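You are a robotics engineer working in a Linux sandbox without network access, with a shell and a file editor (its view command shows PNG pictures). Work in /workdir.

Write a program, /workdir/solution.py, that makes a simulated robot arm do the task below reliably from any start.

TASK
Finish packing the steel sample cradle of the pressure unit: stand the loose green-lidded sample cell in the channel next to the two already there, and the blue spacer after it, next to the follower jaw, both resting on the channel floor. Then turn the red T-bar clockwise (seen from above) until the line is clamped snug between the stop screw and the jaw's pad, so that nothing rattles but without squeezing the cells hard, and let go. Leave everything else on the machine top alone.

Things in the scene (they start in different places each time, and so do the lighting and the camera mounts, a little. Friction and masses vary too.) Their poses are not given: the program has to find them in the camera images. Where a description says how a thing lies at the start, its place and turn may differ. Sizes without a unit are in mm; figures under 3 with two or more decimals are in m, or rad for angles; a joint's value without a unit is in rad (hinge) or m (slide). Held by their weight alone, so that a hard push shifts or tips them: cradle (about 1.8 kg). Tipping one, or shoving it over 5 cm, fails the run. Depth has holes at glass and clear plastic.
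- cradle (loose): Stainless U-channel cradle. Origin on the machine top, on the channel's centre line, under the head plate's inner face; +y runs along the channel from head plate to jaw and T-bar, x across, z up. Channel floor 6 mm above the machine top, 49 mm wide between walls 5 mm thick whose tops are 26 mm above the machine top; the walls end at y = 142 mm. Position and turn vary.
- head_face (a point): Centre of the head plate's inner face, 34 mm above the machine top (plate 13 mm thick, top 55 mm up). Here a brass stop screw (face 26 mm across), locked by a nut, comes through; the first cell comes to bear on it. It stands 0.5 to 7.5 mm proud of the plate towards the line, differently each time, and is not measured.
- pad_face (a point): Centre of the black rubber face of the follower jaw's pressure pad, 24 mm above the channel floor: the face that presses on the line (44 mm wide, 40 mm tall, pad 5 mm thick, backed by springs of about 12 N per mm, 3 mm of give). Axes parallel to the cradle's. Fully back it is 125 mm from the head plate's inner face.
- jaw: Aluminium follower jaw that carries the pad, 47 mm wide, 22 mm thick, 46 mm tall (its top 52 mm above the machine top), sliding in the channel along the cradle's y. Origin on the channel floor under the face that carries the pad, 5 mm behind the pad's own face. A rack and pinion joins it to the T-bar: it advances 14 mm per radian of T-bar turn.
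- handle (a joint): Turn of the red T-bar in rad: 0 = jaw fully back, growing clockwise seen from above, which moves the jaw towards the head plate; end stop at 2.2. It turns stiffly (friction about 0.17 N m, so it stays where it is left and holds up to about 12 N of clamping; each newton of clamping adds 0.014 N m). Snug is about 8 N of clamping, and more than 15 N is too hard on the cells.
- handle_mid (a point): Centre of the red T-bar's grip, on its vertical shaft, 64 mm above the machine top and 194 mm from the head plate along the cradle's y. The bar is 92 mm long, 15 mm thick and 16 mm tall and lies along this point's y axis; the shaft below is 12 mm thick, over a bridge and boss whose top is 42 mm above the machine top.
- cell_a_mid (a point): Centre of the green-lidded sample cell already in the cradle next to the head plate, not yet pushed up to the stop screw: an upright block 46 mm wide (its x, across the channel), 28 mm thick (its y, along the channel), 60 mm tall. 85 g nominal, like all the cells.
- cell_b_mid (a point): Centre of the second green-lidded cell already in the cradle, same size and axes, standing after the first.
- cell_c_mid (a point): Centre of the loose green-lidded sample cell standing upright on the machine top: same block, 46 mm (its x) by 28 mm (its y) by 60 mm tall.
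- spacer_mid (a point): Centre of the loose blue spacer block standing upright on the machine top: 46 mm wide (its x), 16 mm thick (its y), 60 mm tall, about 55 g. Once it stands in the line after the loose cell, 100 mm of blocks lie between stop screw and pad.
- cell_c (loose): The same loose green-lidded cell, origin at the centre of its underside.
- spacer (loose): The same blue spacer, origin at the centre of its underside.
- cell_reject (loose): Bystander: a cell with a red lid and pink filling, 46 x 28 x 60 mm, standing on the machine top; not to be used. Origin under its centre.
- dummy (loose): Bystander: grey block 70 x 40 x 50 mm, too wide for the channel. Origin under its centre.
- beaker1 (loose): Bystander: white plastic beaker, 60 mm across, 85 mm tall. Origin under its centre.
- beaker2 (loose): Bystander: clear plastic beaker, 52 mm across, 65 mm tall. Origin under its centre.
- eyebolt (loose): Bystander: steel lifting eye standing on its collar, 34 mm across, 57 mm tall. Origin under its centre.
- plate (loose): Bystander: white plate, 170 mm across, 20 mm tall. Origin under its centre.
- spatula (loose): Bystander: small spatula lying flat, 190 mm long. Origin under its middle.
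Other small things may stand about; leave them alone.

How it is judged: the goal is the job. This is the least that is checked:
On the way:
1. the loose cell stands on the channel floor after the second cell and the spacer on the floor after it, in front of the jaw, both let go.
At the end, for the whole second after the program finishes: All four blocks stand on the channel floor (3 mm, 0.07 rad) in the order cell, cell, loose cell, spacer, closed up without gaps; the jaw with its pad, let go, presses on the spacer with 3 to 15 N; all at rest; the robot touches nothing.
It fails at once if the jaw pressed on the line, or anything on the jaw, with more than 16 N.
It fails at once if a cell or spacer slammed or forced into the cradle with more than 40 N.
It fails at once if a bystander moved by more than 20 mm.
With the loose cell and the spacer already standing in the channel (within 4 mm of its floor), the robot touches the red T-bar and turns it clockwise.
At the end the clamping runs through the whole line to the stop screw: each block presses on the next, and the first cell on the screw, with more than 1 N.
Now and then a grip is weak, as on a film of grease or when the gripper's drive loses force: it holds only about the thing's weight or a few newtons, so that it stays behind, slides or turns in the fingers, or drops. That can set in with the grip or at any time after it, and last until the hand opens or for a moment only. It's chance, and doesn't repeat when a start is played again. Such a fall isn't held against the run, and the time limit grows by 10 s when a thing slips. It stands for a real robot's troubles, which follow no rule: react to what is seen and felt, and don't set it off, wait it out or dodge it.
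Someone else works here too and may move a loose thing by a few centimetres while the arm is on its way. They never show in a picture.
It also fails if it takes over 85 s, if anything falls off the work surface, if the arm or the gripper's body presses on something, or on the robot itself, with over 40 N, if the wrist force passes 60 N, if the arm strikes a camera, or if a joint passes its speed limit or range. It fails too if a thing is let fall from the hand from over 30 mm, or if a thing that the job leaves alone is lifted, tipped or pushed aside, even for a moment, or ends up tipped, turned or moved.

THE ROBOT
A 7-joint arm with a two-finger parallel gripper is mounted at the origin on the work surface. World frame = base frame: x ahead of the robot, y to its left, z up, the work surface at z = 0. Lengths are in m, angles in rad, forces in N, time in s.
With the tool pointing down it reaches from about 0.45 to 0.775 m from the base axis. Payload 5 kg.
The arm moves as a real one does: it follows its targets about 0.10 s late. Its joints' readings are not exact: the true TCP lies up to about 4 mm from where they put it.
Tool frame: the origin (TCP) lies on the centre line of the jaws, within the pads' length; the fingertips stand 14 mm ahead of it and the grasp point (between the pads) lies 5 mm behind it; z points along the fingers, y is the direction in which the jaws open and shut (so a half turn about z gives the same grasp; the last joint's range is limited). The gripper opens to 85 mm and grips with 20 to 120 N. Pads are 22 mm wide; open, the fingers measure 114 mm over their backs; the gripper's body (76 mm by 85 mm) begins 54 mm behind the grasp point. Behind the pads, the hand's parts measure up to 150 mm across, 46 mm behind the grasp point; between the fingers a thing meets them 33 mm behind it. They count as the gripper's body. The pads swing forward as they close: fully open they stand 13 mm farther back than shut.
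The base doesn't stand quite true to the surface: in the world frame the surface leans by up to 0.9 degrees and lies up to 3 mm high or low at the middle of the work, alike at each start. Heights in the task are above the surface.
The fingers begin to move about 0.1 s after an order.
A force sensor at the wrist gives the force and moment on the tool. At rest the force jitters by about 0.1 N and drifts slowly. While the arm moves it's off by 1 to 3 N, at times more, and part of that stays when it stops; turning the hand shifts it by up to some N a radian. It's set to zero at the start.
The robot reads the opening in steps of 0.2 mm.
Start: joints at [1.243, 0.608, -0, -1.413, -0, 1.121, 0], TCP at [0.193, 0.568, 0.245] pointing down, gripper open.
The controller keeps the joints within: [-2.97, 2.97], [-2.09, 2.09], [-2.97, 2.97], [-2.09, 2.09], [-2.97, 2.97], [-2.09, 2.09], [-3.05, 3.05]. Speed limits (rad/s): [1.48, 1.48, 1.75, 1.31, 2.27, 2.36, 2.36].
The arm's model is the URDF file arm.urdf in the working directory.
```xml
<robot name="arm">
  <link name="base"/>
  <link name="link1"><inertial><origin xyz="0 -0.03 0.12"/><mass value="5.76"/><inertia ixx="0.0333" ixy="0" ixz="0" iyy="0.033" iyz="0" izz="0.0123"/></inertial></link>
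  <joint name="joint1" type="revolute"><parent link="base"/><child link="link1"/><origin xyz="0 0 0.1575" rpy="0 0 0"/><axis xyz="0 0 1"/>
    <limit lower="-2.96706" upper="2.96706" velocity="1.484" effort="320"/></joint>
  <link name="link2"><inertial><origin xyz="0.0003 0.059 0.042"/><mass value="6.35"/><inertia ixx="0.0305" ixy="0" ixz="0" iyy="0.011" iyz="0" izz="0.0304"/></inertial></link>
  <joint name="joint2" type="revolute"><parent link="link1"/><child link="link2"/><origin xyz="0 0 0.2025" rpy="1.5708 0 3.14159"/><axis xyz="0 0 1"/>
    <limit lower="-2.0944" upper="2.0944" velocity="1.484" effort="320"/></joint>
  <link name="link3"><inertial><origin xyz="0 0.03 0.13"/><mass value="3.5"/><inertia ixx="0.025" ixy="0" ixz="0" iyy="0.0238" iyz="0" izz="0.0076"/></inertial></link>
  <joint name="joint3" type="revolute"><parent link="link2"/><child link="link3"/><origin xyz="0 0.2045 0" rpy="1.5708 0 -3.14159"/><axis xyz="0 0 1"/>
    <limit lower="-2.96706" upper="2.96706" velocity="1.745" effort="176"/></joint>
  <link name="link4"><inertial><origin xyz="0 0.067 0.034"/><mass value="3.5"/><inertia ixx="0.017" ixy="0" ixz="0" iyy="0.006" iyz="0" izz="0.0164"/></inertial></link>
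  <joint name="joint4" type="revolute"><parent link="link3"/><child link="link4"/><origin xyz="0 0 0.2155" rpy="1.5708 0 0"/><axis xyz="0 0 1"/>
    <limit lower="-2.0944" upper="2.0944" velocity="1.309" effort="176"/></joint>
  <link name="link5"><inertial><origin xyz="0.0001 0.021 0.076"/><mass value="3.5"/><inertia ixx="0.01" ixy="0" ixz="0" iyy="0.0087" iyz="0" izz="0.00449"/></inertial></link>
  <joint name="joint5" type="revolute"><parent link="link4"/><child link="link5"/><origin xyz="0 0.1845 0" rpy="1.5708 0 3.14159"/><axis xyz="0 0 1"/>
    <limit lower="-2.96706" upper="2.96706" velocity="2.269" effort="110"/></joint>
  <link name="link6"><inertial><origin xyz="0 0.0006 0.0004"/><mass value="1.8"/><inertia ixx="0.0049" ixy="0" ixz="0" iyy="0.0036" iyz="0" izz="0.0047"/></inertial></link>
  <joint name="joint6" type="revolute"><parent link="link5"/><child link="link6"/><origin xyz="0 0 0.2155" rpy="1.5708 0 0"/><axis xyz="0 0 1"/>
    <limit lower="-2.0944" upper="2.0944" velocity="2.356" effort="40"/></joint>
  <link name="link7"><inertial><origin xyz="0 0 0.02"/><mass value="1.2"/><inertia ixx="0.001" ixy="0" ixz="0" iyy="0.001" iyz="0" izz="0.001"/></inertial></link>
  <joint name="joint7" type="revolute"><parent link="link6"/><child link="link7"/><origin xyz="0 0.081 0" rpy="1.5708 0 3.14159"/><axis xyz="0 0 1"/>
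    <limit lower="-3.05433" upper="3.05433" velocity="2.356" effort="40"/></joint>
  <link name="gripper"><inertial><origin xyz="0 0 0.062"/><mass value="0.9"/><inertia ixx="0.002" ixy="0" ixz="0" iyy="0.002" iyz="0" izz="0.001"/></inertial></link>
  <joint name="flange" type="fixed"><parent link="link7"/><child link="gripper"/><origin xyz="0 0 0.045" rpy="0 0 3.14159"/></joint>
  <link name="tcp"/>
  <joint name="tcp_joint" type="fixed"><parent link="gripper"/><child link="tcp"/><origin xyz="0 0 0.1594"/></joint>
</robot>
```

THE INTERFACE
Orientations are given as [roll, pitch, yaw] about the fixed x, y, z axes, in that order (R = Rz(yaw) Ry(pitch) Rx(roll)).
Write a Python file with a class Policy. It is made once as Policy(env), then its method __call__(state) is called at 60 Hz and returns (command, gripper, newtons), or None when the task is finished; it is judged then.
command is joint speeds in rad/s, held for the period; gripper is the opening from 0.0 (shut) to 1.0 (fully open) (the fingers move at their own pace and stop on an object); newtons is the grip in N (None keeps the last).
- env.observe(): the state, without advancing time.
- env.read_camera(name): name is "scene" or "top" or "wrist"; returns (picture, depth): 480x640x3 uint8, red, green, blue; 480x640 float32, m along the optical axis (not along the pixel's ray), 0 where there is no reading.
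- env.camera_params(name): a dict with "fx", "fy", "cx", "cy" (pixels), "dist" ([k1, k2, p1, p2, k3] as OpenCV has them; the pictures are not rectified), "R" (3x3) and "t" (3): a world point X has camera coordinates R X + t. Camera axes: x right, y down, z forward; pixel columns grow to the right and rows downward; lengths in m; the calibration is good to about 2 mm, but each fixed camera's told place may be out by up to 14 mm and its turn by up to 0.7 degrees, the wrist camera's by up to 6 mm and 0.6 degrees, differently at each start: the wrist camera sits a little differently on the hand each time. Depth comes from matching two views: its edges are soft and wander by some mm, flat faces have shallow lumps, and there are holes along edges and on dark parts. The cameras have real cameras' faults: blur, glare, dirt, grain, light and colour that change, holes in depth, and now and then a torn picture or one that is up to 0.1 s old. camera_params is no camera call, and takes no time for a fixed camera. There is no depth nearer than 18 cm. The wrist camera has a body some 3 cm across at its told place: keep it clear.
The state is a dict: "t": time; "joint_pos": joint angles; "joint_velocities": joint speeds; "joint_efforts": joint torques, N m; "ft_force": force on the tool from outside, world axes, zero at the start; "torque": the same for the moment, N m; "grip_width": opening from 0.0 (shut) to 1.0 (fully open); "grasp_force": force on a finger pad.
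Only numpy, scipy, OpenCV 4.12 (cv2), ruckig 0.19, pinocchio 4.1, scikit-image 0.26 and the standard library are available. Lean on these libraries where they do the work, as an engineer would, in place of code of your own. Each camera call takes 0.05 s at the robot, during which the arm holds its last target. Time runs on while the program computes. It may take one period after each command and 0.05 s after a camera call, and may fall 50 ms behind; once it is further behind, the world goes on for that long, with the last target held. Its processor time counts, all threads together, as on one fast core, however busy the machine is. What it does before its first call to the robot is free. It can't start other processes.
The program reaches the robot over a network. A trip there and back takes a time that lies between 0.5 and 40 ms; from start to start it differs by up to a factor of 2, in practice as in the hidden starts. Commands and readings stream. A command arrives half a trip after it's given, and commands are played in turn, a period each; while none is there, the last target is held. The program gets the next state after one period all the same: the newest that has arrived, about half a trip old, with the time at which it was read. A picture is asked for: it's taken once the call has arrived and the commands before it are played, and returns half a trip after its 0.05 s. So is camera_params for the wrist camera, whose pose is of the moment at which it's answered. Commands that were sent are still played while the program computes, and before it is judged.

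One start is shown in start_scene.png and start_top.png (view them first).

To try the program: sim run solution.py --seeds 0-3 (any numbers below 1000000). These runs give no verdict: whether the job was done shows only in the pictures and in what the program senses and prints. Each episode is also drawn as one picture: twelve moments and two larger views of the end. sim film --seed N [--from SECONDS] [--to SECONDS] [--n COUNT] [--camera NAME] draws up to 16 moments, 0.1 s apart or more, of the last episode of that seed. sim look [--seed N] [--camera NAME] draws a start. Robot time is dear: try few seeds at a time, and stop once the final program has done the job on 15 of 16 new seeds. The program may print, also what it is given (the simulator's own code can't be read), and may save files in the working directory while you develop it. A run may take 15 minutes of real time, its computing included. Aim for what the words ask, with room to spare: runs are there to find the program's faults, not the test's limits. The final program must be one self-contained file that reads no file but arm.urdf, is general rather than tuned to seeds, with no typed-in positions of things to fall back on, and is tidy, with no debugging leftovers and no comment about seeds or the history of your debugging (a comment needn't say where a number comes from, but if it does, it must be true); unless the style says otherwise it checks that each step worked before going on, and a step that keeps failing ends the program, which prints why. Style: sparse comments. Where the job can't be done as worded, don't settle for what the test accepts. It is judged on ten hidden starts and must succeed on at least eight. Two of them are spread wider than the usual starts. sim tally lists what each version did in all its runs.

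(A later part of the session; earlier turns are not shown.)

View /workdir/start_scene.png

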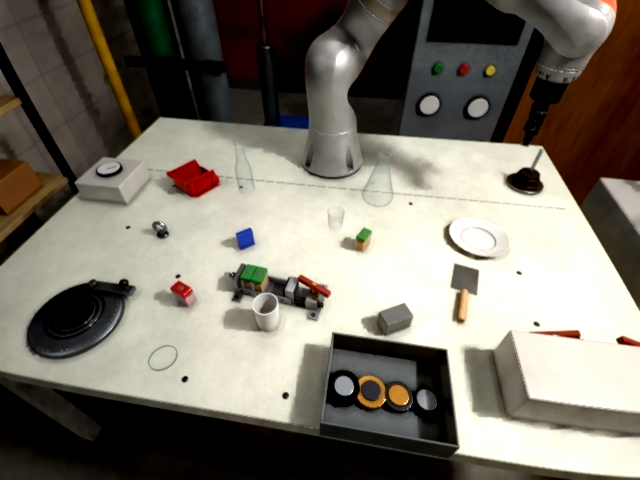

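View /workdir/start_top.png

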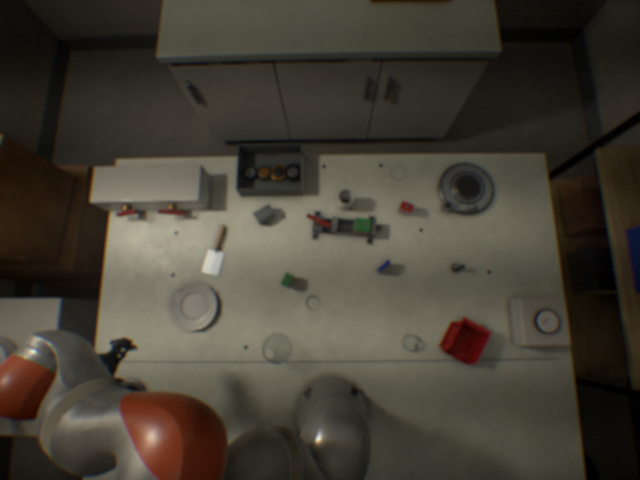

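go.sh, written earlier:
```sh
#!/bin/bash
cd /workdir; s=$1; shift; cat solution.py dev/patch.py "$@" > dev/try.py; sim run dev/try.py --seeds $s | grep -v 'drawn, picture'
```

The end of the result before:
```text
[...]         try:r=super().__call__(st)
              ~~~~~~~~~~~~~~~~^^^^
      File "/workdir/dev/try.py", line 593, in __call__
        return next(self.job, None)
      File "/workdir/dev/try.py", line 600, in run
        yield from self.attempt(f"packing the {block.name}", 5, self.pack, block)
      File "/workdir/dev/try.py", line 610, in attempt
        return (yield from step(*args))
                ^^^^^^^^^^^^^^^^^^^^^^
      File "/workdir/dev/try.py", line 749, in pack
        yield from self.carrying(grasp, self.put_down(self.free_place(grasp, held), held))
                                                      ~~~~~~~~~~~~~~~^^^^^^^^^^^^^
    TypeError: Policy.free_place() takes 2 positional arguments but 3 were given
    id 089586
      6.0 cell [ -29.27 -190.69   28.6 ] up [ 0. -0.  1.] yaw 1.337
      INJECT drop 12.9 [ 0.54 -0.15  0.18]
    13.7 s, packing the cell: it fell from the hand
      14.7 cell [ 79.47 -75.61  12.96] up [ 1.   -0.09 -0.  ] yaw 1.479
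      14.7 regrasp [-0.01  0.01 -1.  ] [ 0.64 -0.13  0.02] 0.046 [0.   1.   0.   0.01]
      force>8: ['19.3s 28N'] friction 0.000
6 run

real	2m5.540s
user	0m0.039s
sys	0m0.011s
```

```bash
cd /workdir; sed -i 's/def free_place(s,h)/def free_place(s,g,h)/; s/free_place(h)/free_place(g,h)/' dev/drop.py
cat > dev/mis.py <<'E'
_Q=Policy
class Policy(_Q):
    n=0;fake=False;did=False
    def register(s,v):
        r=super().register(v);s.n+=1
        if s.n==1 or int(s.id)%2:
            d=.0025*(-1)**s.n;s.cradle.frame=s.cradle.frame@pose(d);print('  INJECT offset',d)
        return r
    def lower(s,*a):
        g=super().lower(*a)
        try:
            while True:
                c=next(g)
                if s.n==2 and not int(s.id)%2 and s.tool[2,3]<.115 and s.opening==0:s.opening=.055;print('  INJECT drop')
                yield c
        except StopIteration as e:return e.value
    @property
    def weak_grip(s):
        if not s.did and s.width<.02 and s.wrench(5)[5]>.25:s.did=True;print('  INJECT bar');return True
        return super().weak_grip
    def inspect(s):
        yield from super().inspect()
        def t(zero,first,last):
            T=s.target;M=[]
            for i in range(100):
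                yield s.servo(T@spin(i*DT*.012));M.append((s.wrench(1)[5]-zero[5]-np.median(s.free_torques))/PINION)
            print('  re-turn N per 0.002 rad',np.reshape(M,(-1,10)).mean(1));return 0
        s.tighten=t
        yield from s.clamp()
E
dev/go.sh 5,7,10 dev/drop.py | grep -v '  cradle\|mount\| reg '; dev/go.sh 11-12 dev/mis.py | grep -v '  cradle\|mount\| reg '
```

```text
seed 5: ran (80.74 s)
  peaks (forces smoothed over 0.04 s; joint_speed as a share of its limit): {'wrist_N': 9.11, 'joint_speed': 0.8}
  printed:
    id 099213
      6.3 cell [-271.88  356.75   31.03] up [-0. -0.  1.] yaw -1.328
      23.3 cell [ 0.39 78.35 36.15] up [ 0. -0.  1.] yaw -0.000
    23.3 s: the cell stands in the channel
      24.9 spacer [ -46.61 -283.25   28.05] up [ 0. -0.  1.] yaw 0.739
      INJECT drop 31.0 [ 0.55 -0.33  0.17]
    31.9 s, packing the spacer: it fell from the hand
      34.0 spacer [ -47.52 -117.63    6.88] up [-0.9   0.43  0.  ] yaw 1.125
      34.0 regrasp [-0.45  0.31 -0.84] [ 0.57 -0.2   0.02] 0.046 [ 0.   -0.   -1.    0.03]
      39.4 free place [ 0.5  -0.    0.03]
      47.9 spacer [-138.87   66.81   29.55] up [ 0. -0.  1.] yaw -0.006
      64.1 spacer [  0.01 103.49  35.79] up [-0.  0.  1.] yaw 0.003
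    64.1 s: the spacer stands in the channel
    76.6 s: clamped with about 8.3 N at 1.69 rad
      79.2 spacer [-0.19 93.58 35.9 ] up [-0. -0.  1.] yaw 0.001
    79.2 s: done
      force>8: ['44.7s 13N', '52.2s 12N', '70.2s 13N', '76.8s 9N'] friction 0.176
seed 7: stopped at 85.00 s: out of time (85.0 s)
  peaks (forces smoothed over 0.04 s; joint_speed as a share of its limit): {'wrist_N': 17.0, 'joint_speed': 0.8}
  printed:
    id 059697
      6.0 cell [ -44.45 -175.53   28.64] up [ 0. -0.  1.] yaw -0.830
      23.1 cell [ 0.73 78.61 36.03] up [-0. -0.  1.] yaw -0.011
    23.1 s: the cell stands in the channel
      24.6 spacer [-130.12  343.86   31.12] up [-0. -0.  1.] yaw -0.128
      INJECT drop 31.0 [0.59 0.22 0.18]
    31.9 s, packing the spacer: it fell from the hand
      34.3 spacer [-97.51 175.11  23.14] up [0.98 0.21 0.  ] yaw 0.756
      34.3 regrasp [-0.01  0.01 -1.  ] [0.56 0.09 0.04] 0.06 [-1.    0.    0.    0.02]
      38.6 free place [0.56 0.24 0.03]
      45.9 spacer [-128.09  323.31   23.7 ] up [-0.51  0.86  0.  ] yaw 0.621
      45.9 regrasp [ 0.24 -0.65 -0.72] [0.56 0.25 0.03] 0.016 [0.   0.   1.   0.03]
      50.8 free place [0.52 0.14 0.03]
      59.6 spacer [-149.72  216.49   30.06] up [-0. -0.  1.] yaw -1.564
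      76.2 spacer [  0.35 103.05  35.78] up [-0. -0.  1.] yaw 0.007
    76.2 s: the spacer stands in the channel
      force>8: ['29.1s 11N', '38.5s 18N', '43.7s 25N', '56.4s 12N', '64.3s 12N', '82.3s 15N'] friction 0.000
seed 10: stopped at 95.01 s: out of time (95.01 s)
  peaks (forces smoothed over 0.04 s; joint_speed as a share of its limit): {'wrist_N': 10.32, 'joint_speed': 0.8}
  printed:
    id 089586
      6.0 cell [ -29.27 -190.69   28.6 ] up [ 0. -0.  1.] yaw 1.337
      11.6 slide 8.0 w 45.8 F 2
    13.9 s, packing the cell: the grip on the cell doesn't hold
      14.9 cell [ -29.7  -190.2    28.38] up [ 0. -0.  1.] yaw 1.328
      INJECT drop 21.5 [ 0.54 -0.15  0.18]
    22.3 s, packing the cell: it fell from the hand
      23.3 cell [ 72.95 -54.3   21.95] up [ 0.9  -0.44 -0.  ] yaw -0.281
      23.3 regrasp [-0.01  0.01 -1.  ] [ 0.64 -0.11  0.03] 0.06 [-1.    0.    0.    0.02]
      27.9 free place [ 0.56 -0.42  0.02]
      35.6 cell [  72.04 -374.96   20.83] up [ 0.51  0.86 -0.  ] yaw 0.024
      35.6 regrasp [-0.49 -0.49 -0.72] [ 0.57 -0.41  0.02] 0.028 [0.   0.   1.   0.03]
      41.0 free place [0.48 0.32 0.03]
      50.3 cell [-181.39  328.     30.67] up [-0. -0.  1.] yaw -1.565
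      58.8 slide 0.0 w 45.6 F 11
      69.6 cell [ 1.12 78.4  36.07] up [0. 0. 1.] yaw 0.002
    69.6 s: the cell stands in the channel
      71.1 spacer [-191.96  213.73   30.22] up [-0. -0.  1.] yaw -0.204
      force>8: ['27.8s 12N', '33.4s 11N', '40.9s 10N', '46.8s 15N', '75.7s 13N'] friction 0.000
      force>8: ['27.8s 12N', '33.4s 11N', '40.9s 10N', '46.8s 15N', '75.7s 13N'] friction 0.000
      87.6 spacer [  0.54 103.29  35.72] up [-0.  0.  1.] yaw 0.017
    87.6 s: the spacer stands in the channel
      force>8: ['27.8s 12N', '33.4s 11N', '40.9s 10N', '46.8s 15N', '75.7s 13N'] friction 0.000
3 run
seed 11: stopped at 95.01 s: out of time (95.01 s)
  peaks (forces smoothed over 0.04 s; joint_speed as a share of its limit): {'wrist_N': 13.78, 'joint_speed': 0.8}
  printed:
    id 059224
      6.2 cell [ 150.49 -324.91   28.9 ] up [0. 0. 1.] yaw -1.553
      INJECT offset -0.0025
    19.2 s: the cell caught 19 mm above the floor
      25.8 cell [-0.87 77.94 35.82] up [-0.  0.  1.] yaw -0.004
    25.8 s: the cell stands in the channel
      27.4 spacer [-170.69  337.85   30.51] up [-0. -0.  1.] yaw 0.419
      INJECT drop
    38.2 s, packing the spacer: it fell from the hand
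      39.0 spacer [  4.77 103.13  41.06] up [ 0.25 -0.02  0.97] yaw 0.020
      49.6 spacer [114.6  103.51  30.  ] up [-0.  0.  1.] yaw 0.525
      65.5 spacer [ -0.1  103.25  35.71] up [-0.  0.  1.] yaw -0.017
    65.5 s: the spacer stands in the channel
      INJECT bar
    79.5 s, clamping: the grip on the T-bar gave way
      force>8: ['19.2s 12N', '23.8s 15N', '31.9s 13N', '47.5s 22N', '53.7s 10N', '63.7s 11N', '71.6s 18N', '78.6s 8N'] friction 0.177
    84.6 s: clamped with about 8.5 N at 1.80 rad
      87.2 spacer [ 0.02 92.94 35.76] up [ 0. -0.  1.] yaw 0.001
    87.2 s: done
      force>8: ['19.2s 12N', '23.8s 15N', '31.9s 13N', '47.5s 22N', '53.7s 10N', '63.7s 11N', '71.6s 18N', '78.6s 8N', '84.0s 23N', '84.7s 9N'] friction 0.177
      force>8: ['19.2s 12N', '23.8s 15N', '31.9s 13N', '47.5s 22N', '53.7s 10N', '63.7s 11N', '71.6s 18N', '78.6s 8N', '84.0s 23N', '84.7s 9N'] friction 0.177
      re-turn N per 0.002 rad [-9.43 -3.47  3.24  8.77  9.91  9.91 10.29 10.78 11.12 11.25]
    94.3 s: clamped with about 0.0 N at 1.80 rad
seed 12: ran (39.1 s, 0.05 s of it while the program computed)
  peaks (forces smoothed over 0.04 s; joint_speed as a share of its limit): {'wrist_N': 8.45, 'joint_speed': 0.8}
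  printed:
    id 055775
      6.0 cell [-145.57  231.44   30.37] up [-0. -0.  1.] yaw 0.345
      INJECT offset -0.0025
      poor view: the cells in the cradle can't be made out
      poor view: the cells in the cradle can't be made out
      poor view: the cells in the cradle can't be made out
    23.2 s, packing the cell: the cells in the cradle can't be made out
      poor view: the cells in the cradle can't be made out
      poor view: the cells in the cradle can't be made out
      poor view: the cells in the cradle can't be made out
    26.8 s, packing the cell: the cells in the cradle can't be made out
      poor view: the cells in the cradle can't be made out
      poor view: the cells in the cradle can't be made out
      poor view: the cells in the cradle can't be made out
    30.4 s, packing the cell: the cells in the cradle can't be made out
      poor view: the cells in the cradle can't be made out
      poor view: the cells in the cradle can't be made out
      poor view: the cells in the cradle can't be made out
    34.0 s, packing the cell: the cells in the cradle can't be made out
      poor view: the cells in the cradle can't be made out
      poor view: the cells in the cradle can't be made out
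      poor view: the cells in the cradle can't be made out
    37.6 s, packing the cell: the cells in the cradle can't be made out
    Stopped: packing the cell failed 5 times, last because the cells in the cradle can't be made out
      force>8: ['10.7s 8N', '18.8s 13N'] friction 0.000
2 run
```

```bash
cd /workdir; python3 dev/m.py 055775,14,20.9,22; python3 dev/show.py p 055775 13 22
```

View /workdir/pics/a.png

View /workdir/pics/p.png

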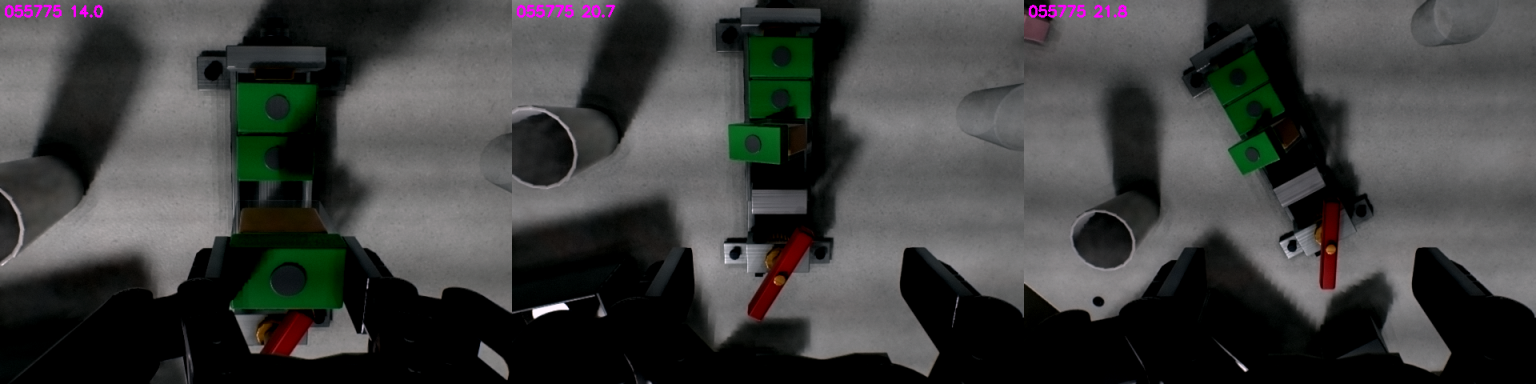

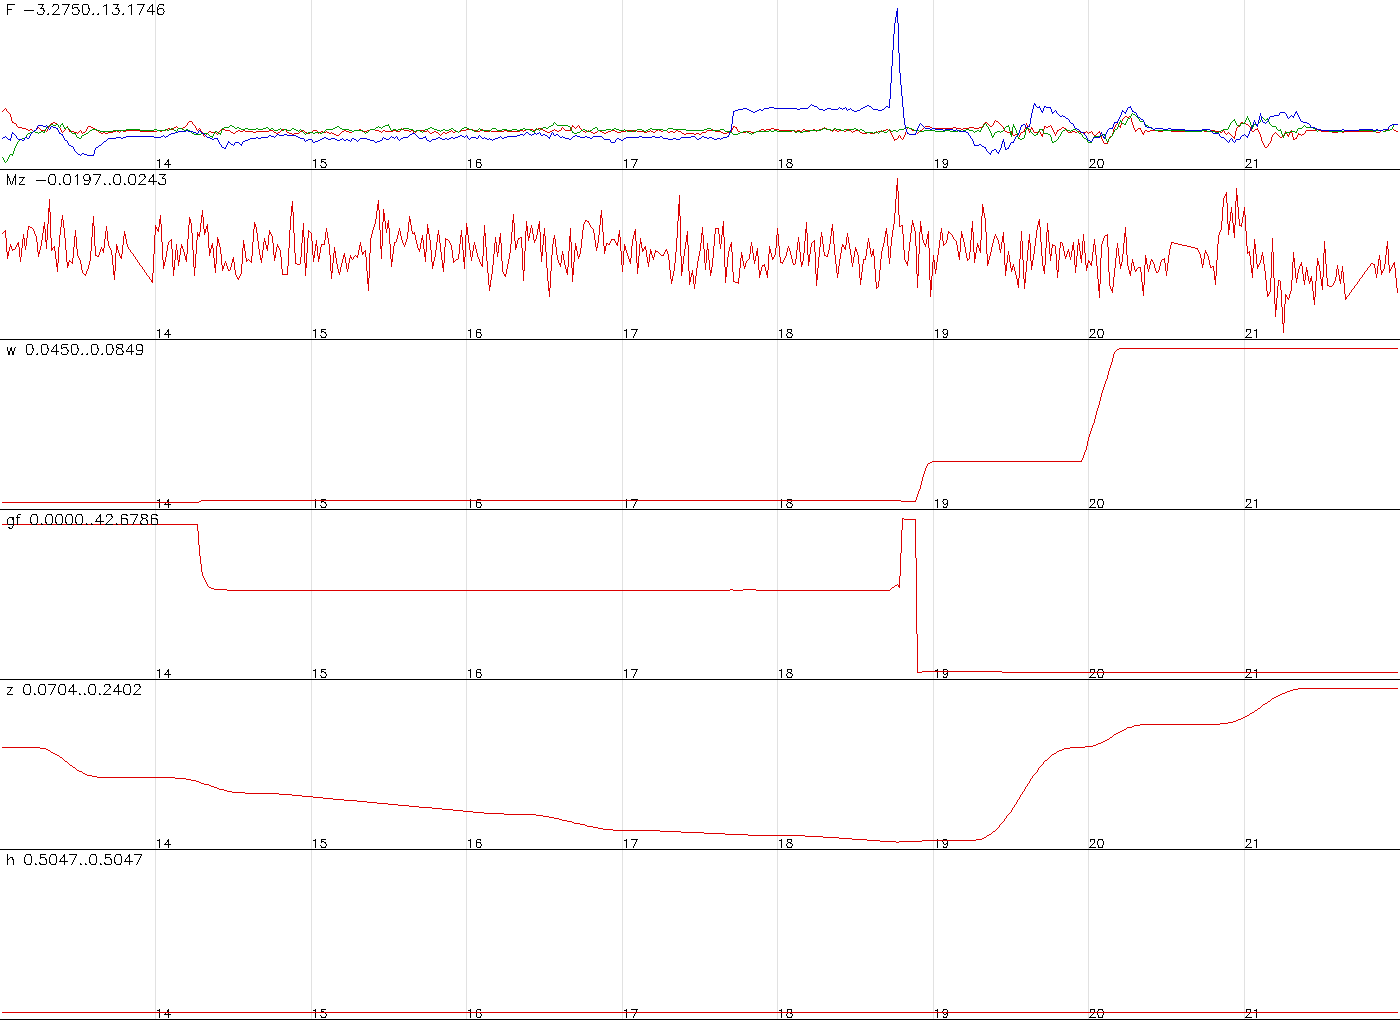

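```bash
cd /workdir; PYTHONPATH=dev python3 - <<'E'
from ed import *
rep('''reach, shaded=False):
        """World places of a mark on the frame's xy plane, best first. `shaded` evens out shadows but is less exact."""''','''reach):
        """World places of a mark on the xy plane of the frame `plane`, best first."""''')
rep('''        flat = self.sample(apply(plane, np.dstack([x, y, 0 * x])))
        tint = flat @ mix * (100 / (flat.max(axis=2) + 25) if shaded else 1)
''','''        tint = self.sample(apply(plane, np.dstack([x, y, 0 * x]))) @ mix
''')
rep("(score > (0.7 if shaded else 0.8))","(score > 0.85)")
rep('''def measure_cradle(view''','''def measure_lids(view, frame):
    """World places of the first two lids' centres: from depth, then from their discs unless shadow hides those."""
    points = apply(inv(frame) @ view.table, view.high_points)
    points = points[(np.abs(points - (0, 0.04, LINE_TOP)) < (0.06, 0.045, 0.0015)).all(axis=1)]
    if len(points) < 500:
        raise Retry("the cells in the cradle are not in view")
    points = points[np.abs(points[:, 0] - np.median(points[:, 0])) < 0.033]
    (left, front), (right, back) = np.percentile(points[:, :2], [0.5, 99.5], axis=0)
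    if abs(right - left - WIDTH) > 0.008 or back - front < 0.052:
        raise Retry("the cells in the cradle can't be made out")
    half = CELL.thickness / 2
    lids = []
    for y in (front + half, back - half if back - front < 0.066 else front + 3 * half):
        xs = points[np.abs(points[:, 1] - y) < half, 0]
        plane = frame @ pose(np.percentile(xs, [2, 98]).mean(), y, LINE_TOP + DISC_RISE)
        lids.append([*view.match(LID_DISC, plane, (0.003, 0.004)), plane[:3, 3]][0])
    return np.array(lids)


def measure_cradle(view''')
between("    rough = cradle_frame(view.table","    # The cells have play",'''    frame = cradle_frame(view.table, (to_table @ guess)[:3, 3], cap)
    for _ in range(2):
        lids = measure_lids(view, frame)
        frame = cradle_frame(view.table, apply(to_table, lids.mean(axis=0)), cap)
''')
rep("np.array([a, b])), handle)","lids), handle)")
rep("felt = yield from self.line(goal, min(speed, fastest), 4, zero)","speed = min(speed, fastest)\n                felt = yield from self.line(goal, speed, 2 if speed <= CREEP else 4, zero)")
rep("newtons > SNUG - 0.5","newtons > SNUG - 1")
rep("self.fingers(min(STROKE, max(self.opening, self.width + 0.01)))","self.fingers(min(STROKE, max(self.opening, self.width + 0.01)), self.newtons)")
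rep('''            yield from self.attempt("the final check", 2, self.inspect)
''','''            if self.state["t"] < TIME_LIMIT - 6:
                yield from self.attempt("the final check", 2, self.inspect)
''')
rep("SNUG = 8.0\n","SNUG = 8.0\nTIME_LIMIT = 85.0\n")
save()
E
cat > dev/t6.py <<'E'
import sys;sys.path[:0]=['dev','.']
from solution import *
import solution as S
from show import load
import glob
np.set_printoptions(precision=1,suppress=True,linewidth=220)
A=Arm();m=View.match
for f in glob.glob('data/run*'):
  L,V=load(f[9:15])
  for k in (0,1):
    t=V[k][0];v=View(V[k][1],np.float32(V[k][2]/2e4),*V[k][3:]);T=A.fk(L[np.argmin(abs(L[:,0]-t)),13:20])
    g=T@inv(pose(0,.11,.2)@spin((1-2*k)*np.pi/2)@DOWN)
    View.match=m;c=measure_cradle(v,g);View.match=lambda *a:[]
    try:d=measure_cradle(v,g@pose(.02,.02))
    except Retry as e:print(e);continue
    print(f[9:15],c.cells[:,:2].ravel()*1e3,'depth-only diff',(apply(inv(c.frame)@d.frame,np.vstack([d.cells,[0,.09,0]]))-np.vstack([c.cells,[0,.09,0]]))[:,:2].ravel()*1e3)
  z=L[:,11];vz=np.gradient(z,L[:,0]+np.arange(len(L))*1e-7);i=np.flatnonzero((abs(L[:,8]-22)<3)&(L[:,0]<22))
  if len(i)>100:
    z0=L[i[0]-12:i[0]-6,1:4].mean(0);w=i[(z[i]>.072)&(z[i]<.082)];print('    false force',norm(L[w,1:4]-z0,axis=1).max().round(2))
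E
python3 dev/t6.py
```

```text
059697 [-0.3 22.5  0.3 50.8] depth-only diff [-0.3  1.  -0.1 -0.4 -0.2 -0. ]
059697 [-0.3 22.   0.4 50.3] depth-only diff [ 0.6  1.3  0.4 -0.9  0.4 -1.2]
102627 [ 0.4 21.8 -0.4 50.6] depth-only diff [-0.7  1.  -0.6 -0.2 -0.4 -0.2]
102627 [ 0.2 21.5 -0.5 50.2] depth-only diff [ 0.3  1.2  0.4 -1.4  0.2 -1.5]
099213 [ 0.1 21.9 -0.1 51.1] depth-only diff [-0.5  1.5 -0.2 -0.4 -0.5 -0.7]
099213 [-0.6 21.8 -0.7 50.7] depth-only diff [ 0.8  1.9  0.5 -0.6  0.2 -0.8]
034419 [ 0.6 22.1 -0.2 50.6] depth-only diff [-0.5  1.2 -0.4 -0.4 -0.4 -0.5]
034419 [ 0.2 22.4 -0.6 50.8] depth-only diff [ 0.4  1.   0.5 -1.4  0.  -1.1]
059224 [-0.2 22.8  0.5 51.3] depth-only diff [-0.7  1.  -0.7 -0.6 -0.4 -0.3]
059224 [-0.6 22.7  0.2 51.3] depth-only diff [ 0.2  1.4  0.5 -1.6  0.1 -1.4]
081994 [ 0.5 21.8  0.3 50.3] depth-only diff [-0.4  0.8 -0.7 -0.  -0.2 -0. ]
081994 [ 0.1 21.9 -0.  50.4] depth-only diff [ 0.5  1.3  0.6 -1.4  0.5 -1. ]
089586 [ 0.  22.1 -0.  51.3] depth-only diff [-0.3  1.1 -0.6 -0.5 -0.4 -0.3]
089586 [-0.1 22.2 -0.1 51.3] depth-only diff [ 0.3  1.   0.6 -1.5  0.3 -1.2]
055775 [-0.6 22.1  0.3 51.2] depth-only diff [-0.2  1.6 -0.4 -0.5 -0.4 -0.4]
055775 [-0.5 21.7 -0.1 51.5] depth-only diff [ 0.6  1.9  0.6 -1.6  0.1 -1.3]
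    false force 2.86
```

```bash
cd /workdir; wc solution.py; awk 'length>120{print FILENAME": "FNR": "length}' solution.py; sed -n '/^# ---- The job/,$p' solution.py
```

```text
 1090  6190 50379 solution.py
solution.py: 330: 121
solution.py: 788: 121
solution.py: 899: 121
solution.py: 969: 121
# ---- The job

class Policy(Robot):
    def __init__(self, env):
        super().__init__(env)
        self.cradle = None
        self.line_end = None
        self.last_place = None
        self.free_torques = []
        self.poor_views = 0
        self.job = self.run()

    def __call__(self, state):
        self.sense(state)
        return next(self.job, None)

    def run(self):
        try:
            yield from self.attempt("finding the cradle", 3, self.find_cradle)
            for block in (CELL, SPACER):
                self.last_place = None
                yield from self.attempt(f"packing the {block.name}", 5, self.pack, block)
            yield from self.attempt("clamping", 4, self.clamp)
            if self.state["t"] < TIME_LIMIT - 6:
                yield from self.attempt("the final check", 2, self.inspect)
        except Failure as why:
            print(f"Stopped: {why}")
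        yield from self.wait(0.2)

    def attempt(self, what, tries, step, *args):
        for _ in range(tries):
            try:
                return (yield from step(*args))
            except Retry as why:
                reason = str(why)
                print(f"{self.state['t']:.1f} s, {what}: {reason}")
        raise Failure(f"{what} failed {tries} times, last because {reason}")

    def vantage(self):
        """Change of viewpoint that moves shadows and glare after a poor view."""
        z, angle = ((0, 0), (0.04, 0.5), (0.02, -0.5))[self.poor_views % 3]
        return pose(z=-z) @ spin(angle)

    def view_cradle(self, tool, guess):
        self.opening = STROKE
        for _ in range(3):
            yield from self.travel(tool @ self.vantage())
            view = yield from self.look()
            try:
                return measure_cradle(view, guess), view
            except Retry as why:
                self.poor_views += 1
                trouble = why
        raise trouble

    def rough_cradle(self):
        for name in ("scene", "top"):
            guess = spot_cradle(self.fixed_view(name))
            if guess is not None:
                return guess
        raise Retry("no fixed camera shows the cradle")

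    def find_cradle(self):
        """Measures the cradle before and after a half turn of the hand, which also calibrates the camera's mount."""
        guess = self.rough_cradle()
        turns = [guess @ pose(0, 0.11, 0.2) @ spin(angle) @ DOWN for angle in (np.pi / 2, -np.pi / 2)]
        sights = []
        for T in turns:
            cradle, view = yield from self.view_cradle(T, guess)
            to_camera = inv(view.camera) @ cradle.frame
            marks = apply(to_camera, np.vstack([cradle.cells.mean(axis=0), (0, BAR_Y, BAR_TOP)]))
            sights.append((view.camera, marks, to_camera[:3, 2]))

        def disagreement(x):
            seen = []
            for camera, marks, normal in sights:
                camera = camera @ pose(*x[:3], turn=x[3:])
                seen.append(np.r_[apply(camera, marks).ravel() / 0.0003, camera[:3, :3] @ normal / 0.001])
            return np.r_[seen[0] - seen[1], x[:3] / 0.003, x[3:] / 0.005]

        fit = least_squares(disagreement, np.zeros(6), method="lm")
        if norm(fit.x[:3]) > 0.009 or np.abs(fit.fun).max() > 6:
            raise Retry("the two views of the cradle disagree")
        correction = pose(*fit.x[:3], turn=fit.x[3:])
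        self.mount = self.mount @ correction
        cradle.frame = view.camera @ correction @ to_camera
        self.cradle = cradle
        self.line_end = cradle.cells[1, 1] + CELL.thickness / 2

    def survey(self):
        self.cradle, view = yield from self.view_cradle(self.cradle.tool(0.115, 0.195), self.cradle.frame)
        return view

    def next_in_line(self, view, block):
        """Pose of the block if its top shows in the channel just past the line's end."""
        points = view.high_points
        points = points[apply(inv(self.cradle.frame) @ view.table, points)[:, 1] > self.line_end + 0.0003]
        expected = self.cradle.frame @ pose(0, self.line_end + block.thickness / 2, FLOOR_Z + HEIGHT / 2)
        return remeasure(view, block, expected, points)

    def patches(self, view, block, least, margin):
        """Patches of the block's colour, less the two cells that were in the cradle from the start."""
        for points in view.blobs(block.colour, least):
            if block is CELL:
                offset = apply(inv(self.cradle.frame) @ view.table, points) - self.cradle.cells.mean(axis=0)
                half = np.array([WIDTH / 2 + 0.004, (np.ptp(self.cradle.cells[:, 1]) + CELL.thickness) / 2])
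                points = points[(np.abs(offset[:, :2]) > half + margin).any(axis=1) | (offset[:, 2] > 0.005 + margin)]
            if len(points) >= least / 2:
                yield points

    def block_in(self, view, block, near):
        found = [measure_block(view, block, points) for points in self.patches(view, block, 200, 0.0005)]
        return min((T for T in found if T is not None), key=lambda T: norm(T[:2, 3] - near[:2]), default=None)

    def likely_places(self, block):
        if self.last_place is not None:
            yield self.last_place[:2]
        for name in ("scene", "top"):
            found = []
            for points in self.patches(self.fixed_view(name), block, 14, 0.02):
                centre, _, sides = rectangle(points)
                if 0.35 < norm(centre) < 0.85 and abs(heading(centre)) < 1.2 and sides[0] < 0.1:
                    found.append((abs(sides[0] - WIDTH) + abs(np.percentile(points[:, 2], 90) - HEIGHT), *centre))
            yield from (np.array(centre) for _, *centre in sorted(found)[:2])

    def look_for(self, block, place):
        x, y, _ = apply(inv(self.cradle.frame), np.r_[place, 0])
        if abs(x) < 0.035 and 0 < y < 0.15:
            view = yield from self.survey()
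            T = self.next_in_line(view, block)
            if T is not None:
                return T, view
        else:
            yaw = heading(place) - np.clip(self.q[6], -1, 1)
            xy = place - 0.04 * spin(yaw)[:2, 0]
            xy *= np.clip(norm(xy), 0.43, 0.77) / norm(xy)
            self.opening = STROKE
            yield from self.travel(pose(*xy, TRAVEL_Z) @ spin(yaw) @ DOWN @ self.vantage())
            view = yield from self.look()
        return self.block_in(view, block, place), view

    def locate(self, block):
        for place in self.likely_places(block):
            T, view = yield from self.look_for(block, place)
            if T is not None and norm(T[:2, 3] - place) > 0.08:
                T, view = yield from self.look_for(block, T[:2, 3])
            if T is not None:
                self.last_place = T[:3, 3]
                return T, view
            self.poor_views += 1
        raise Retry(f"the {block.name} is nowhere to be seen")

    def seated(self, block, T):
        local = inv(self.cradle.frame) @ T
        x, y, z = local[:3, 3]
        return (abs(x) < 0.004 and self.line_end < y < self.cradle.pad_y and abs(z - FLOOR_Z - HEIGHT / 2) < 0.0025
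                and local[2, 2] > np.cos(0.1) and abs(local[0, 0]) > np.cos(0.2))

    def pack(self, block):
        for _ in range(4):
            T, view = yield from self.locate(block)
            if self.seated(block, T):
                self.line_end = (inv(self.cradle.frame) @ T)[1, 3] + block.thickness / 2
                print(f"{self.state['t']:.1f} s: the {block.name} stands in the channel")
                return
            grasp = yield from self.pick(block, T, view)
            held = inv(self.tool) @ grasp.block
            try:
                if grasp.square:
                    yield from self.carrying(grasp, self.insert(block, held))
                else:
                    yield from self.carrying(grasp, self.put_down(self.free_place(grasp, held), held))
            except Retry:
                if self.holds(grasp):
                    on_table = grasp.square and abs((inv(view.table) @ T)[2, 3] - HEIGHT / 2) < 0.003
                    place = grasp.block if on_table else self.free_place(grasp, held)
                    yield from self.carrying(grasp, self.put_down(place, held))
                    yield from self.release()
                raise
            yield from self.release()
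        raise Retry(f"the {block.name} still doesn't stand in the channel")

    def grasps(self, block, T, table):
        """Grasps from which the block can be stood upright, then those that can only move it as it lies."""
        up = table[:3, 2] @ T[:3, :3]
        ends = [np.eye(4), DOWN] if block is SPACER else [np.eye(4)]
        as_it_lies = lean(np.sign(up) * (np.abs(up) == np.abs(up).max()))
        ways = [*product((0, 0.8, -0.8, 1.0, -1.0, 1.15, -1.15), ends), (0, as_it_lies)]
        for (pitch, turn), across, deep in product(ways, (True, False), (True, False)):
            size = np.abs(block.size @ turn[:3, :3])
            square = up[2] > np.cos(0.03) and across and pitch == 0
            depth = (block.grip_depth if square else 0.02 if pitch else 0.008) if deep else -0.002
            options = []
            for side in (0, np.pi):
                R = spin(side + across * np.pi / 2) @ DOWN @ pose(turn=(0, pitch, 0))
                tool = T @ turn @ pose(z=size[2] / 2 - depth) @ R @ pose(x=-block.grip_offset * square)
                tips = apply(inv(table) @ tool, np.array([(x, 0, FINGERTIP) for x in (-PAD_HALF_WIDTH, PAD_HALF_WIDTH)]))
                tool = pose(z=max(0.0, 0.003 - tips[:, 2].min())) @ tool
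                if (tool[2, 2] < -np.cos(0.85 if pitch else 1.1) and self.arm.reaches(tool)
                        and self.arm.reaches(tool @ pose(z=-STAND_OFF))):
                    options.append(Grasp(tool, size[1 - across], T, pose(z=size[2] / 2) @ inv(turn), square))
            yield from sorted(options, key=lambda grasp: abs(self.arm.solve(grasp.tool)[6] - self.q[6]))

    def choose_grasp(self, block, T, views):
        obstacles = np.vstack([view.obstacles(block, T) for view in views])
        for grasp in self.grasps(block, T, views[-1].table):
            for spare, margin in ((0.02, 0.005), (0.012, 0.003), (0.007, 0.0015)):
                if not in_the_way(grasp.tool, grasp.width + spare, obstacles, margin):
                    grasp.opening = grasp.width + spare
                    return grasp
        self.poor_views += 1
        raise Retry(f"there is no room to grip the {block.name}")

    def approach(self, tool, last):
        """Brings the open fingers to `tool`, slowly over the last stretch; False if they meet something."""
        yield from self.line(tool @ pose(z=-last), 0.12)
        yield from self.wait(0.2)
        felt = yield from self.line(tool, 0.022, limit=5)
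        return felt is None or norm(self.tool[:3, 3] - tool[:3, 3]) < 0.004

    def pick(self, block, T, view):
        grasp = self.choose_grasp(block, T, [view])
        yield from self.travel(grasp.tool @ pose(z=-STAND_OFF))
        if grasp.square:
            closer = yield from self.look()
            T = remeasure(closer, block, T, closer.high_points)
            if T is None:
                raise Retry(f"the {block.name} has been moved")
            grasp = self.choose_grasp(block, T, [view, closer])
        above = grasp.tool @ pose(z=-STAND_OFF)
        if above[:3, 0] @ self.target[:3, 0] < 0.98:
            yield from self.travel(above)
        yield from self.fingers(grasp.opening)
        if not (yield from self.approach(grasp.tool, FINGERTIP + block.grip_depth if grasp.square else 0.028)):
            yield from self.line(above)
            raise Retry(f"the fingers met something on their way to the {block.name}")
        yield from self.fingers(0.0)
        if not self.holds(grasp) or self.weak_grip:
            yield from self.fingers(grasp.opening)
            yield from self.line(above)
            raise Retry(f"the grip on the {block.name} is poor")
        return grasp

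    def holds(self, grasp):
        return abs(self.width - grasp.width) < 0.004

    def carrying(self, grasp, motion):
        """Runs a motion, but brakes if the block leaves the hand."""
        for command in motion:
            yield command
            if not self.holds(grasp):
                self.opening = grasp.width + 0.012
                for share in np.linspace(1, 0, int((np.abs(command[0]) / A_MAX).max() / DT) + 2):
                    yield self.command(self.q + share * command[0] * DT)
                yield from self.release()
                raise Retry("it fell from the hand")
            self.last_place = self.tool[:3, 3]

    def release(self):
        yield from self.fingers(min(STROKE, max(self.opening, self.width + 0.01)), self.newtons)
        if self.target[2, 3] < TRAVEL_Z - 0.05:
            straight = self.target[2, 2] < -0.99
            yield from self.line(self.target @ pose(z=self.target[2, 3] - TRAVEL_Z if straight else -0.05))

    def slide_in_hand(self, view, block, held):
        """How far the block has slid down between the fingers."""
        top = view.camera @ inv(self.mount) @ pose(*(held @ pose(z=HEIGHT / 2))[:3, 3])
        slides = [z for z in np.arange(0, FINGERTIP + block.grip_depth, 0.002)
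                  if held_as_thought(view, block, top @ pose(z=z))]
        if not slides:
            raise Retry(f"the {block.name} has turned in the fingers")
        return 0.0 if slides[0] == 0 else slides[0] + 0.002

    def insert(self, block, held):
        yield from self.line(pose(z=0.008) @ self.target)
        if self.slide_in_hand((yield from self.look()), block, held) or self.weak_grip:
            raise Retry(f"the grip on the {block.name} doesn't hold")

        cradle, drop = self.cradle, held[2, 3] + HEIGHT / 2
        room = cradle.pad_y - self.line_end - block.thickness
        if room < 0.001:
            raise Retry(f"there is no room for the {block.name} in the channel")
        for _ in range(2):
            x, y = 0.0, self.line_end + min(room / 2, 0.003) + block.thickness / 2 + held[0, 3]
            yield from self.travel(cradle.tool(y, LINE_TOP + 0.022 + drop))
            view = yield from self.look()
            slide = self.slide_in_hand(view, block, held)
            if self.register(view):
                break
            yield from self.refind_cradle()
        else:
            raise Retry("the cradle is not where it was")
        if slide:
            print(f"{self.state['t']:.1f} s: the {block.name} has slid about {1000 * slide:.0f} mm in the fingers")
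        drop += slide
        fastest = 0.014 if slide or self.weak_grip else 0.06

        # A light grip lets the block slide rather than be forced in.
        self.newtons = 20.0
        zero = self.wrench(6)
        for _ in range(5):
            felt = yield from self.lower(x, y, drop, zero, fastest)
            bottom = (inv(cradle.frame) @ self.tool)[2, 3] - drop
            if felt is None:
                break
            if bottom < WALL_Z - 0.006 and felt[2] > norm(felt[:2]):
                return
            print(f"{self.state['t']:.1f} s: the {block.name} caught {1000 * (bottom - FLOOR_Z):.0f} mm above the floor")
            push = felt[:3] @ cradle.frame[:3, :3]
            if norm(push[:2]) > push[2]:
                x, y = (x, y) + 0.001 * push[:2] / norm(push[:2])
            elif bottom > (WALL_Z + JAW_Z) / 2:
                y += 0.0012 if bottom > (JAW_Z + LINE_TOP) / 2 else -0.0012
            else:
                moment = felt[3:] - np.cross((SENSOR_TO_TCP + drop) * self.tool[:3, 2], felt[:3])
                x += 0.0012 * np.sign(moment @ cradle.frame[:3, 1])
            yield from self.line(pose(z=0.003) @ self.target, 0.05)
            yield from self.line(cradle.tool(y, bottom + 0.003 + drop, x), 0.05)
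            yield from self.wait(0.2)
        else:
            raise Retry(f"the {block.name} doesn't go into the channel")
        if block is CELL:
            # Close the cells up as far as the longest stop screw allows, to make room for the spacer.
            y = min(y, SCREW_MAX + 2.5 * CELL.thickness + 0.0007 + held[0, 3])
        felt = yield from self.line(cradle.tool(y, FLOOR_Z + 0.0015 + drop, x), CREEP, 4, zero)
        if felt is None or felt[2] < 3:
            yield from self.line(self.target @ pose(z=0.007), CREEP / 2, 2.5)

    def register(self, view):
        """Corrects the cradle's place from the lids beside the held block; False if they aren't there."""
        cradle = self.cradle
        middle = apply(cradle.frame, cradle.cells.mean(axis=0))
        frame = pose(z=LINE_TOP + DISC_RISE - apply(inv(view.table), middle)[2]) @ cradle.frame
        x, y, z = apply(inv(frame) @ view.table, view.high_points).T
        lids = (np.abs(z - LINE_TOP) < 0.002) & (np.abs(x) < 0.04) & (y > 0) & (y < 0.11)
        if lids.sum() < 200 or abs(np.percentile(y[lids], 99) - self.line_end) > 0.004:
            return False
        shifts = [found - apply(frame, cell) for cell in cradle.cells
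                  for found in view.match(LID_DISC, frame @ pose(*cell), (0.004, 0.004))[:1]]
        if shifts:
            cradle.frame = pose(*np.mean(shifts, axis=0)) @ frame
        return bool(shifts) or abs(np.percentile(x[lids], [2, 98]).mean()) < 0.002

    def refind_cradle(self):
        """Measures the cradle from beside it, where the held block doesn't hide it."""
        guess = self.rough_cradle()
        sides = [guess @ pose(0, 0.105, 0.2) @ spin(angle) @ pose(x=-0.06) @ DOWN for angle in (0, np.pi)]
        yield from self.travel(max(sides, key=lambda T: T[:2, 0] @ T[:2, 3]))
        found = measure_cradle((yield from self.look()), guess)
        self.line_end += found.cells[1, 1] - self.cradle.cells[1, 1]
        self.cradle.frame, self.cradle.cells = found.frame, found.cells

    def lower(self, x, y, drop, zero, fastest):
        """Lowers the block's underside to just above the floor, creeping past the tops it might land on."""
        for bottom, speed in ((LINE_TOP + 0.005, 0.06), (JAW_Z - 0.004, 0.016), (WALL_Z + 0.004, 0.04),
                              (WALL_Z - 0.002, CREEP), (FLOOR_Z + 0.005, 0.012)):
            goal = self.cradle.tool(y, bottom + drop, x)
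            if goal[2, 3] < self.target[2, 3]:
                speed = min(speed, fastest)
                felt = yield from self.line(goal, speed, 2 if speed <= CREEP else 4, zero)
                if felt is not None:
                    return felt
        return None

    def free_place(self, grasp, held):
        """A nearby pose for the held block on bare machine top, with room for the hand."""
        cell = 0.005
        x, y = np.meshgrid(np.arange(0.1, 0.95, cell), np.arange(-0.7, 0.7, cell))
        ground = np.dstack([x, y, 0 * x])
        bare = np.zeros(x.shape, np.uint8)
        for name in ("scene", "top"):
            view = self.fixed_view(name)
            flat = np.uint8(view.valid & (np.abs(view.points[..., 2]) < 0.005))
            bare |= cv2.remap(flat, *view.project(apply(view.table, ground)), cv2.INTER_NEAREST)
        taken = (bare == 0) & (cv2.boxFilter(1 - bare, -1, (3, 3), normalize=False) > 2)
        room = cell * cv2.distanceTransform(np.uint8(~taken), cv2.DIST_L2, 5)
        lying = abs(grasp.rest[2, 2]) < 0.5
        spots = ground[::4, ::4][((room > (0.11 if lying else 0.085)) & (np.abs(np.hypot(x, y) - 0.6) < 0.11))[::4, ::4]]
        obstacles = np.vstack([ground[taken] + (0, 0, z) for z in (0.04, 0.085)])
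        level = self.cradle.frame
        for spot in spots[np.argsort(norm(spots - self.tool[:3, 3], axis=1))][:60:3]:
            near = obstacles[norm(obstacles - spot, axis=1) < 0.3]
            options = []
            for angle in np.arange(12) * np.pi / 6:
                T = level @ pose(*apply(inv(level), spot)[:2]) @ spin(angle) @ grasp.rest
                tool = T @ inv(held)
                # A lying block is laid across the arm's reach, where the tilted hand can get at it.
                if lying and abs(T[:3, 2] @ spot) > 0.3 * norm(spot):
                    continue
                if (self.arm.reaches(tool) and self.arm.reaches(tool @ pose(z=-0.05))
                        and not in_the_way(tool, STROKE, near, 0.015)):
                    options.append(T)
            if options:
                return min(options, key=lambda T: (np.abs(self.arm.solve(T @ inv(held)) - self.q) / V_MAX).max())
        raise Failure("there is no free place to put the block down")

    def put_down(self, T, held):
        tool = T @ inv(held)
        if norm(tool[:3, 3] - self.target[:3, 3]) > 0.02:
            yield from self.travel(pose(z=0.02) @ tool)
            yield from self.wait(0.25)
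        yield from self.line(pose(z=-0.003) @ tool, 0.012, 3)

    def clamp(self):
        cradle = self.cradle
        first, last = ((PAD_BACK_Y - LINE_LENGTH - screw) / PINION for screw in (SCREW_MAX, SCREW_MIN))

        def grip(shaft, angle):
            options = [pose(*shaft) @ lean(cradle.frame[:3, 2]) @ spin(angle + side) @ DOWN for side in (0, np.pi)]
            options = [T for T in options if self.arm.reaches(T)]
            if not options:
                raise Failure("the T-bar is out of reach")
            return min(options, key=lambda T: abs(self.arm.solve(T)[6] + (last - cradle.handle) / 2))

        cap = apply(cradle.frame, np.array([0, BAR_Y, BAR_TOP + CAP_RISE]))
        self.opening = STROKE
        yield from self.travel(grip(cap, heading(cradle.frame[:, 1]) - cradle.handle) @ pose(z=-STAND_OFF))
        cap, angle = measure_bar((yield from self.look()), cradle.frame)
        cradle.handle = wrap(heading(cradle.frame[:, 1]) - angle - 1.1, np.pi) + 1.1
        tool = grip(cap, angle) @ pose(z=CAP_RISE + 0.004)
        yield from self.fingers(0.035)
        try:
            if not (yield from self.approach(tool, 0.02)):
                raise Retry("the fingers met something on their way to the T-bar")
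            yield from self.wait(0.5)
            zero = self.wrench(20)
            yield from self.fingers(0.0, 70.0)
            if abs(self.width - BAR_THICKNESS) > 0.004:
                raise Retry("the fingers missed the T-bar")
            newtons = yield from self.tighten(zero, first, last)
            print(f"{self.state['t']:.1f} s: clamped with about {newtons:.1f} N at {cradle.handle:.2f} rad")
        except (Retry, Failure):
            yield from self.release()
            raise
        yield from self.release()

    def tighten(self, zero, first, last):
        """Turns until the torque exceeds the bar's own friction by the snug force's share.

        The line can't close before the handle is at `first`, and must have by `last`.
        """
        cradle = self.cradle
        start, begun, width = self.target, cradle.handle, self.width
        axis, give = start[:3, 2], np.zeros(3)
        turned = speed = 0.0

        def torque(samples):
            return -(self.wrench(samples) - zero)[3:] @ axis

        def step(rate):
            # Yield to side loads, so that the hand turns about the shaft and doesn't drag the cradle.
            nonlocal turned, give
            force = (self.wrench(3) - zero)[:3]
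            give = give + DT * np.clip(0.0003 * (force - np.clip(force, -1.5, 1.5)), -0.003, 0.003)
            turned += rate * DT
            return self.servo(pose(*give) @ start @ spin(turned))

        trouble = None
        while trouble is None:
            cradle.handle = begun + heading((inv(start) @ self.tool)[:, 0])
            known = len(self.free_torques) >= 15
            friction = np.median(self.free_torques) if known else 0.2
            newtons = (torque(5) - friction) / PINION
            if cradle.handle - begun > 0.08 and len(self.free_torques) < 40 and cradle.handle < first - 0.05:
                self.free_torques.append(torque(1))
            if self.width > width + 0.001 or self.weak_grip:
                trouble = Retry("the grip on the T-bar gave way")
            elif cradle.handle > last + 0.2:
                trouble = Failure("the jaw has passed where the line should have stopped it")
            elif newtons > SNUG - 1:
                if cradle.handle > first - 0.1:
                    break
                trouble = Retry("the T-bar binds before the line can be closed")
            if newtons > 3.5 or turned < 0.015:
                wanted = 0.05
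            else:
                wanted = 0.6 if len(self.free_torques) >= 40 and begun + turned < first - 0.15 else 0.16
            speed = min(wanted, speed + 2 * DT)
            yield step(speed)
        if trouble is None:
            for _ in range(12):
                yield step(0.0)
                newtons = max(newtons, (torque(5) - friction) / PINION)
        if trouble is not None:
            raise trouble
        return newtons

    def inspect(self):
        tightened = self.cradle.handle
        view = yield from self.survey()
        if abs(self.cradle.handle - tightened) > 0.1:
            raise Retry("the T-bar is not where it was turned to")
        self.line_end = self.cradle.cells[1, 1] + 1.5 * CELL.thickness
        T = self.next_in_line(view, SPACER)
        if T is None or not self.seated(SPACER, T):
            raise Retry("the spacer doesn't stand on the channel floor")
        if abs((inv(self.cradle.frame) @ T)[1, 3] - SPACER.thickness / 2 - self.line_end) > 0.002:
            raise Retry("the line is not closed up")
        print(f"{self.state['t']:.1f} s: done")
```

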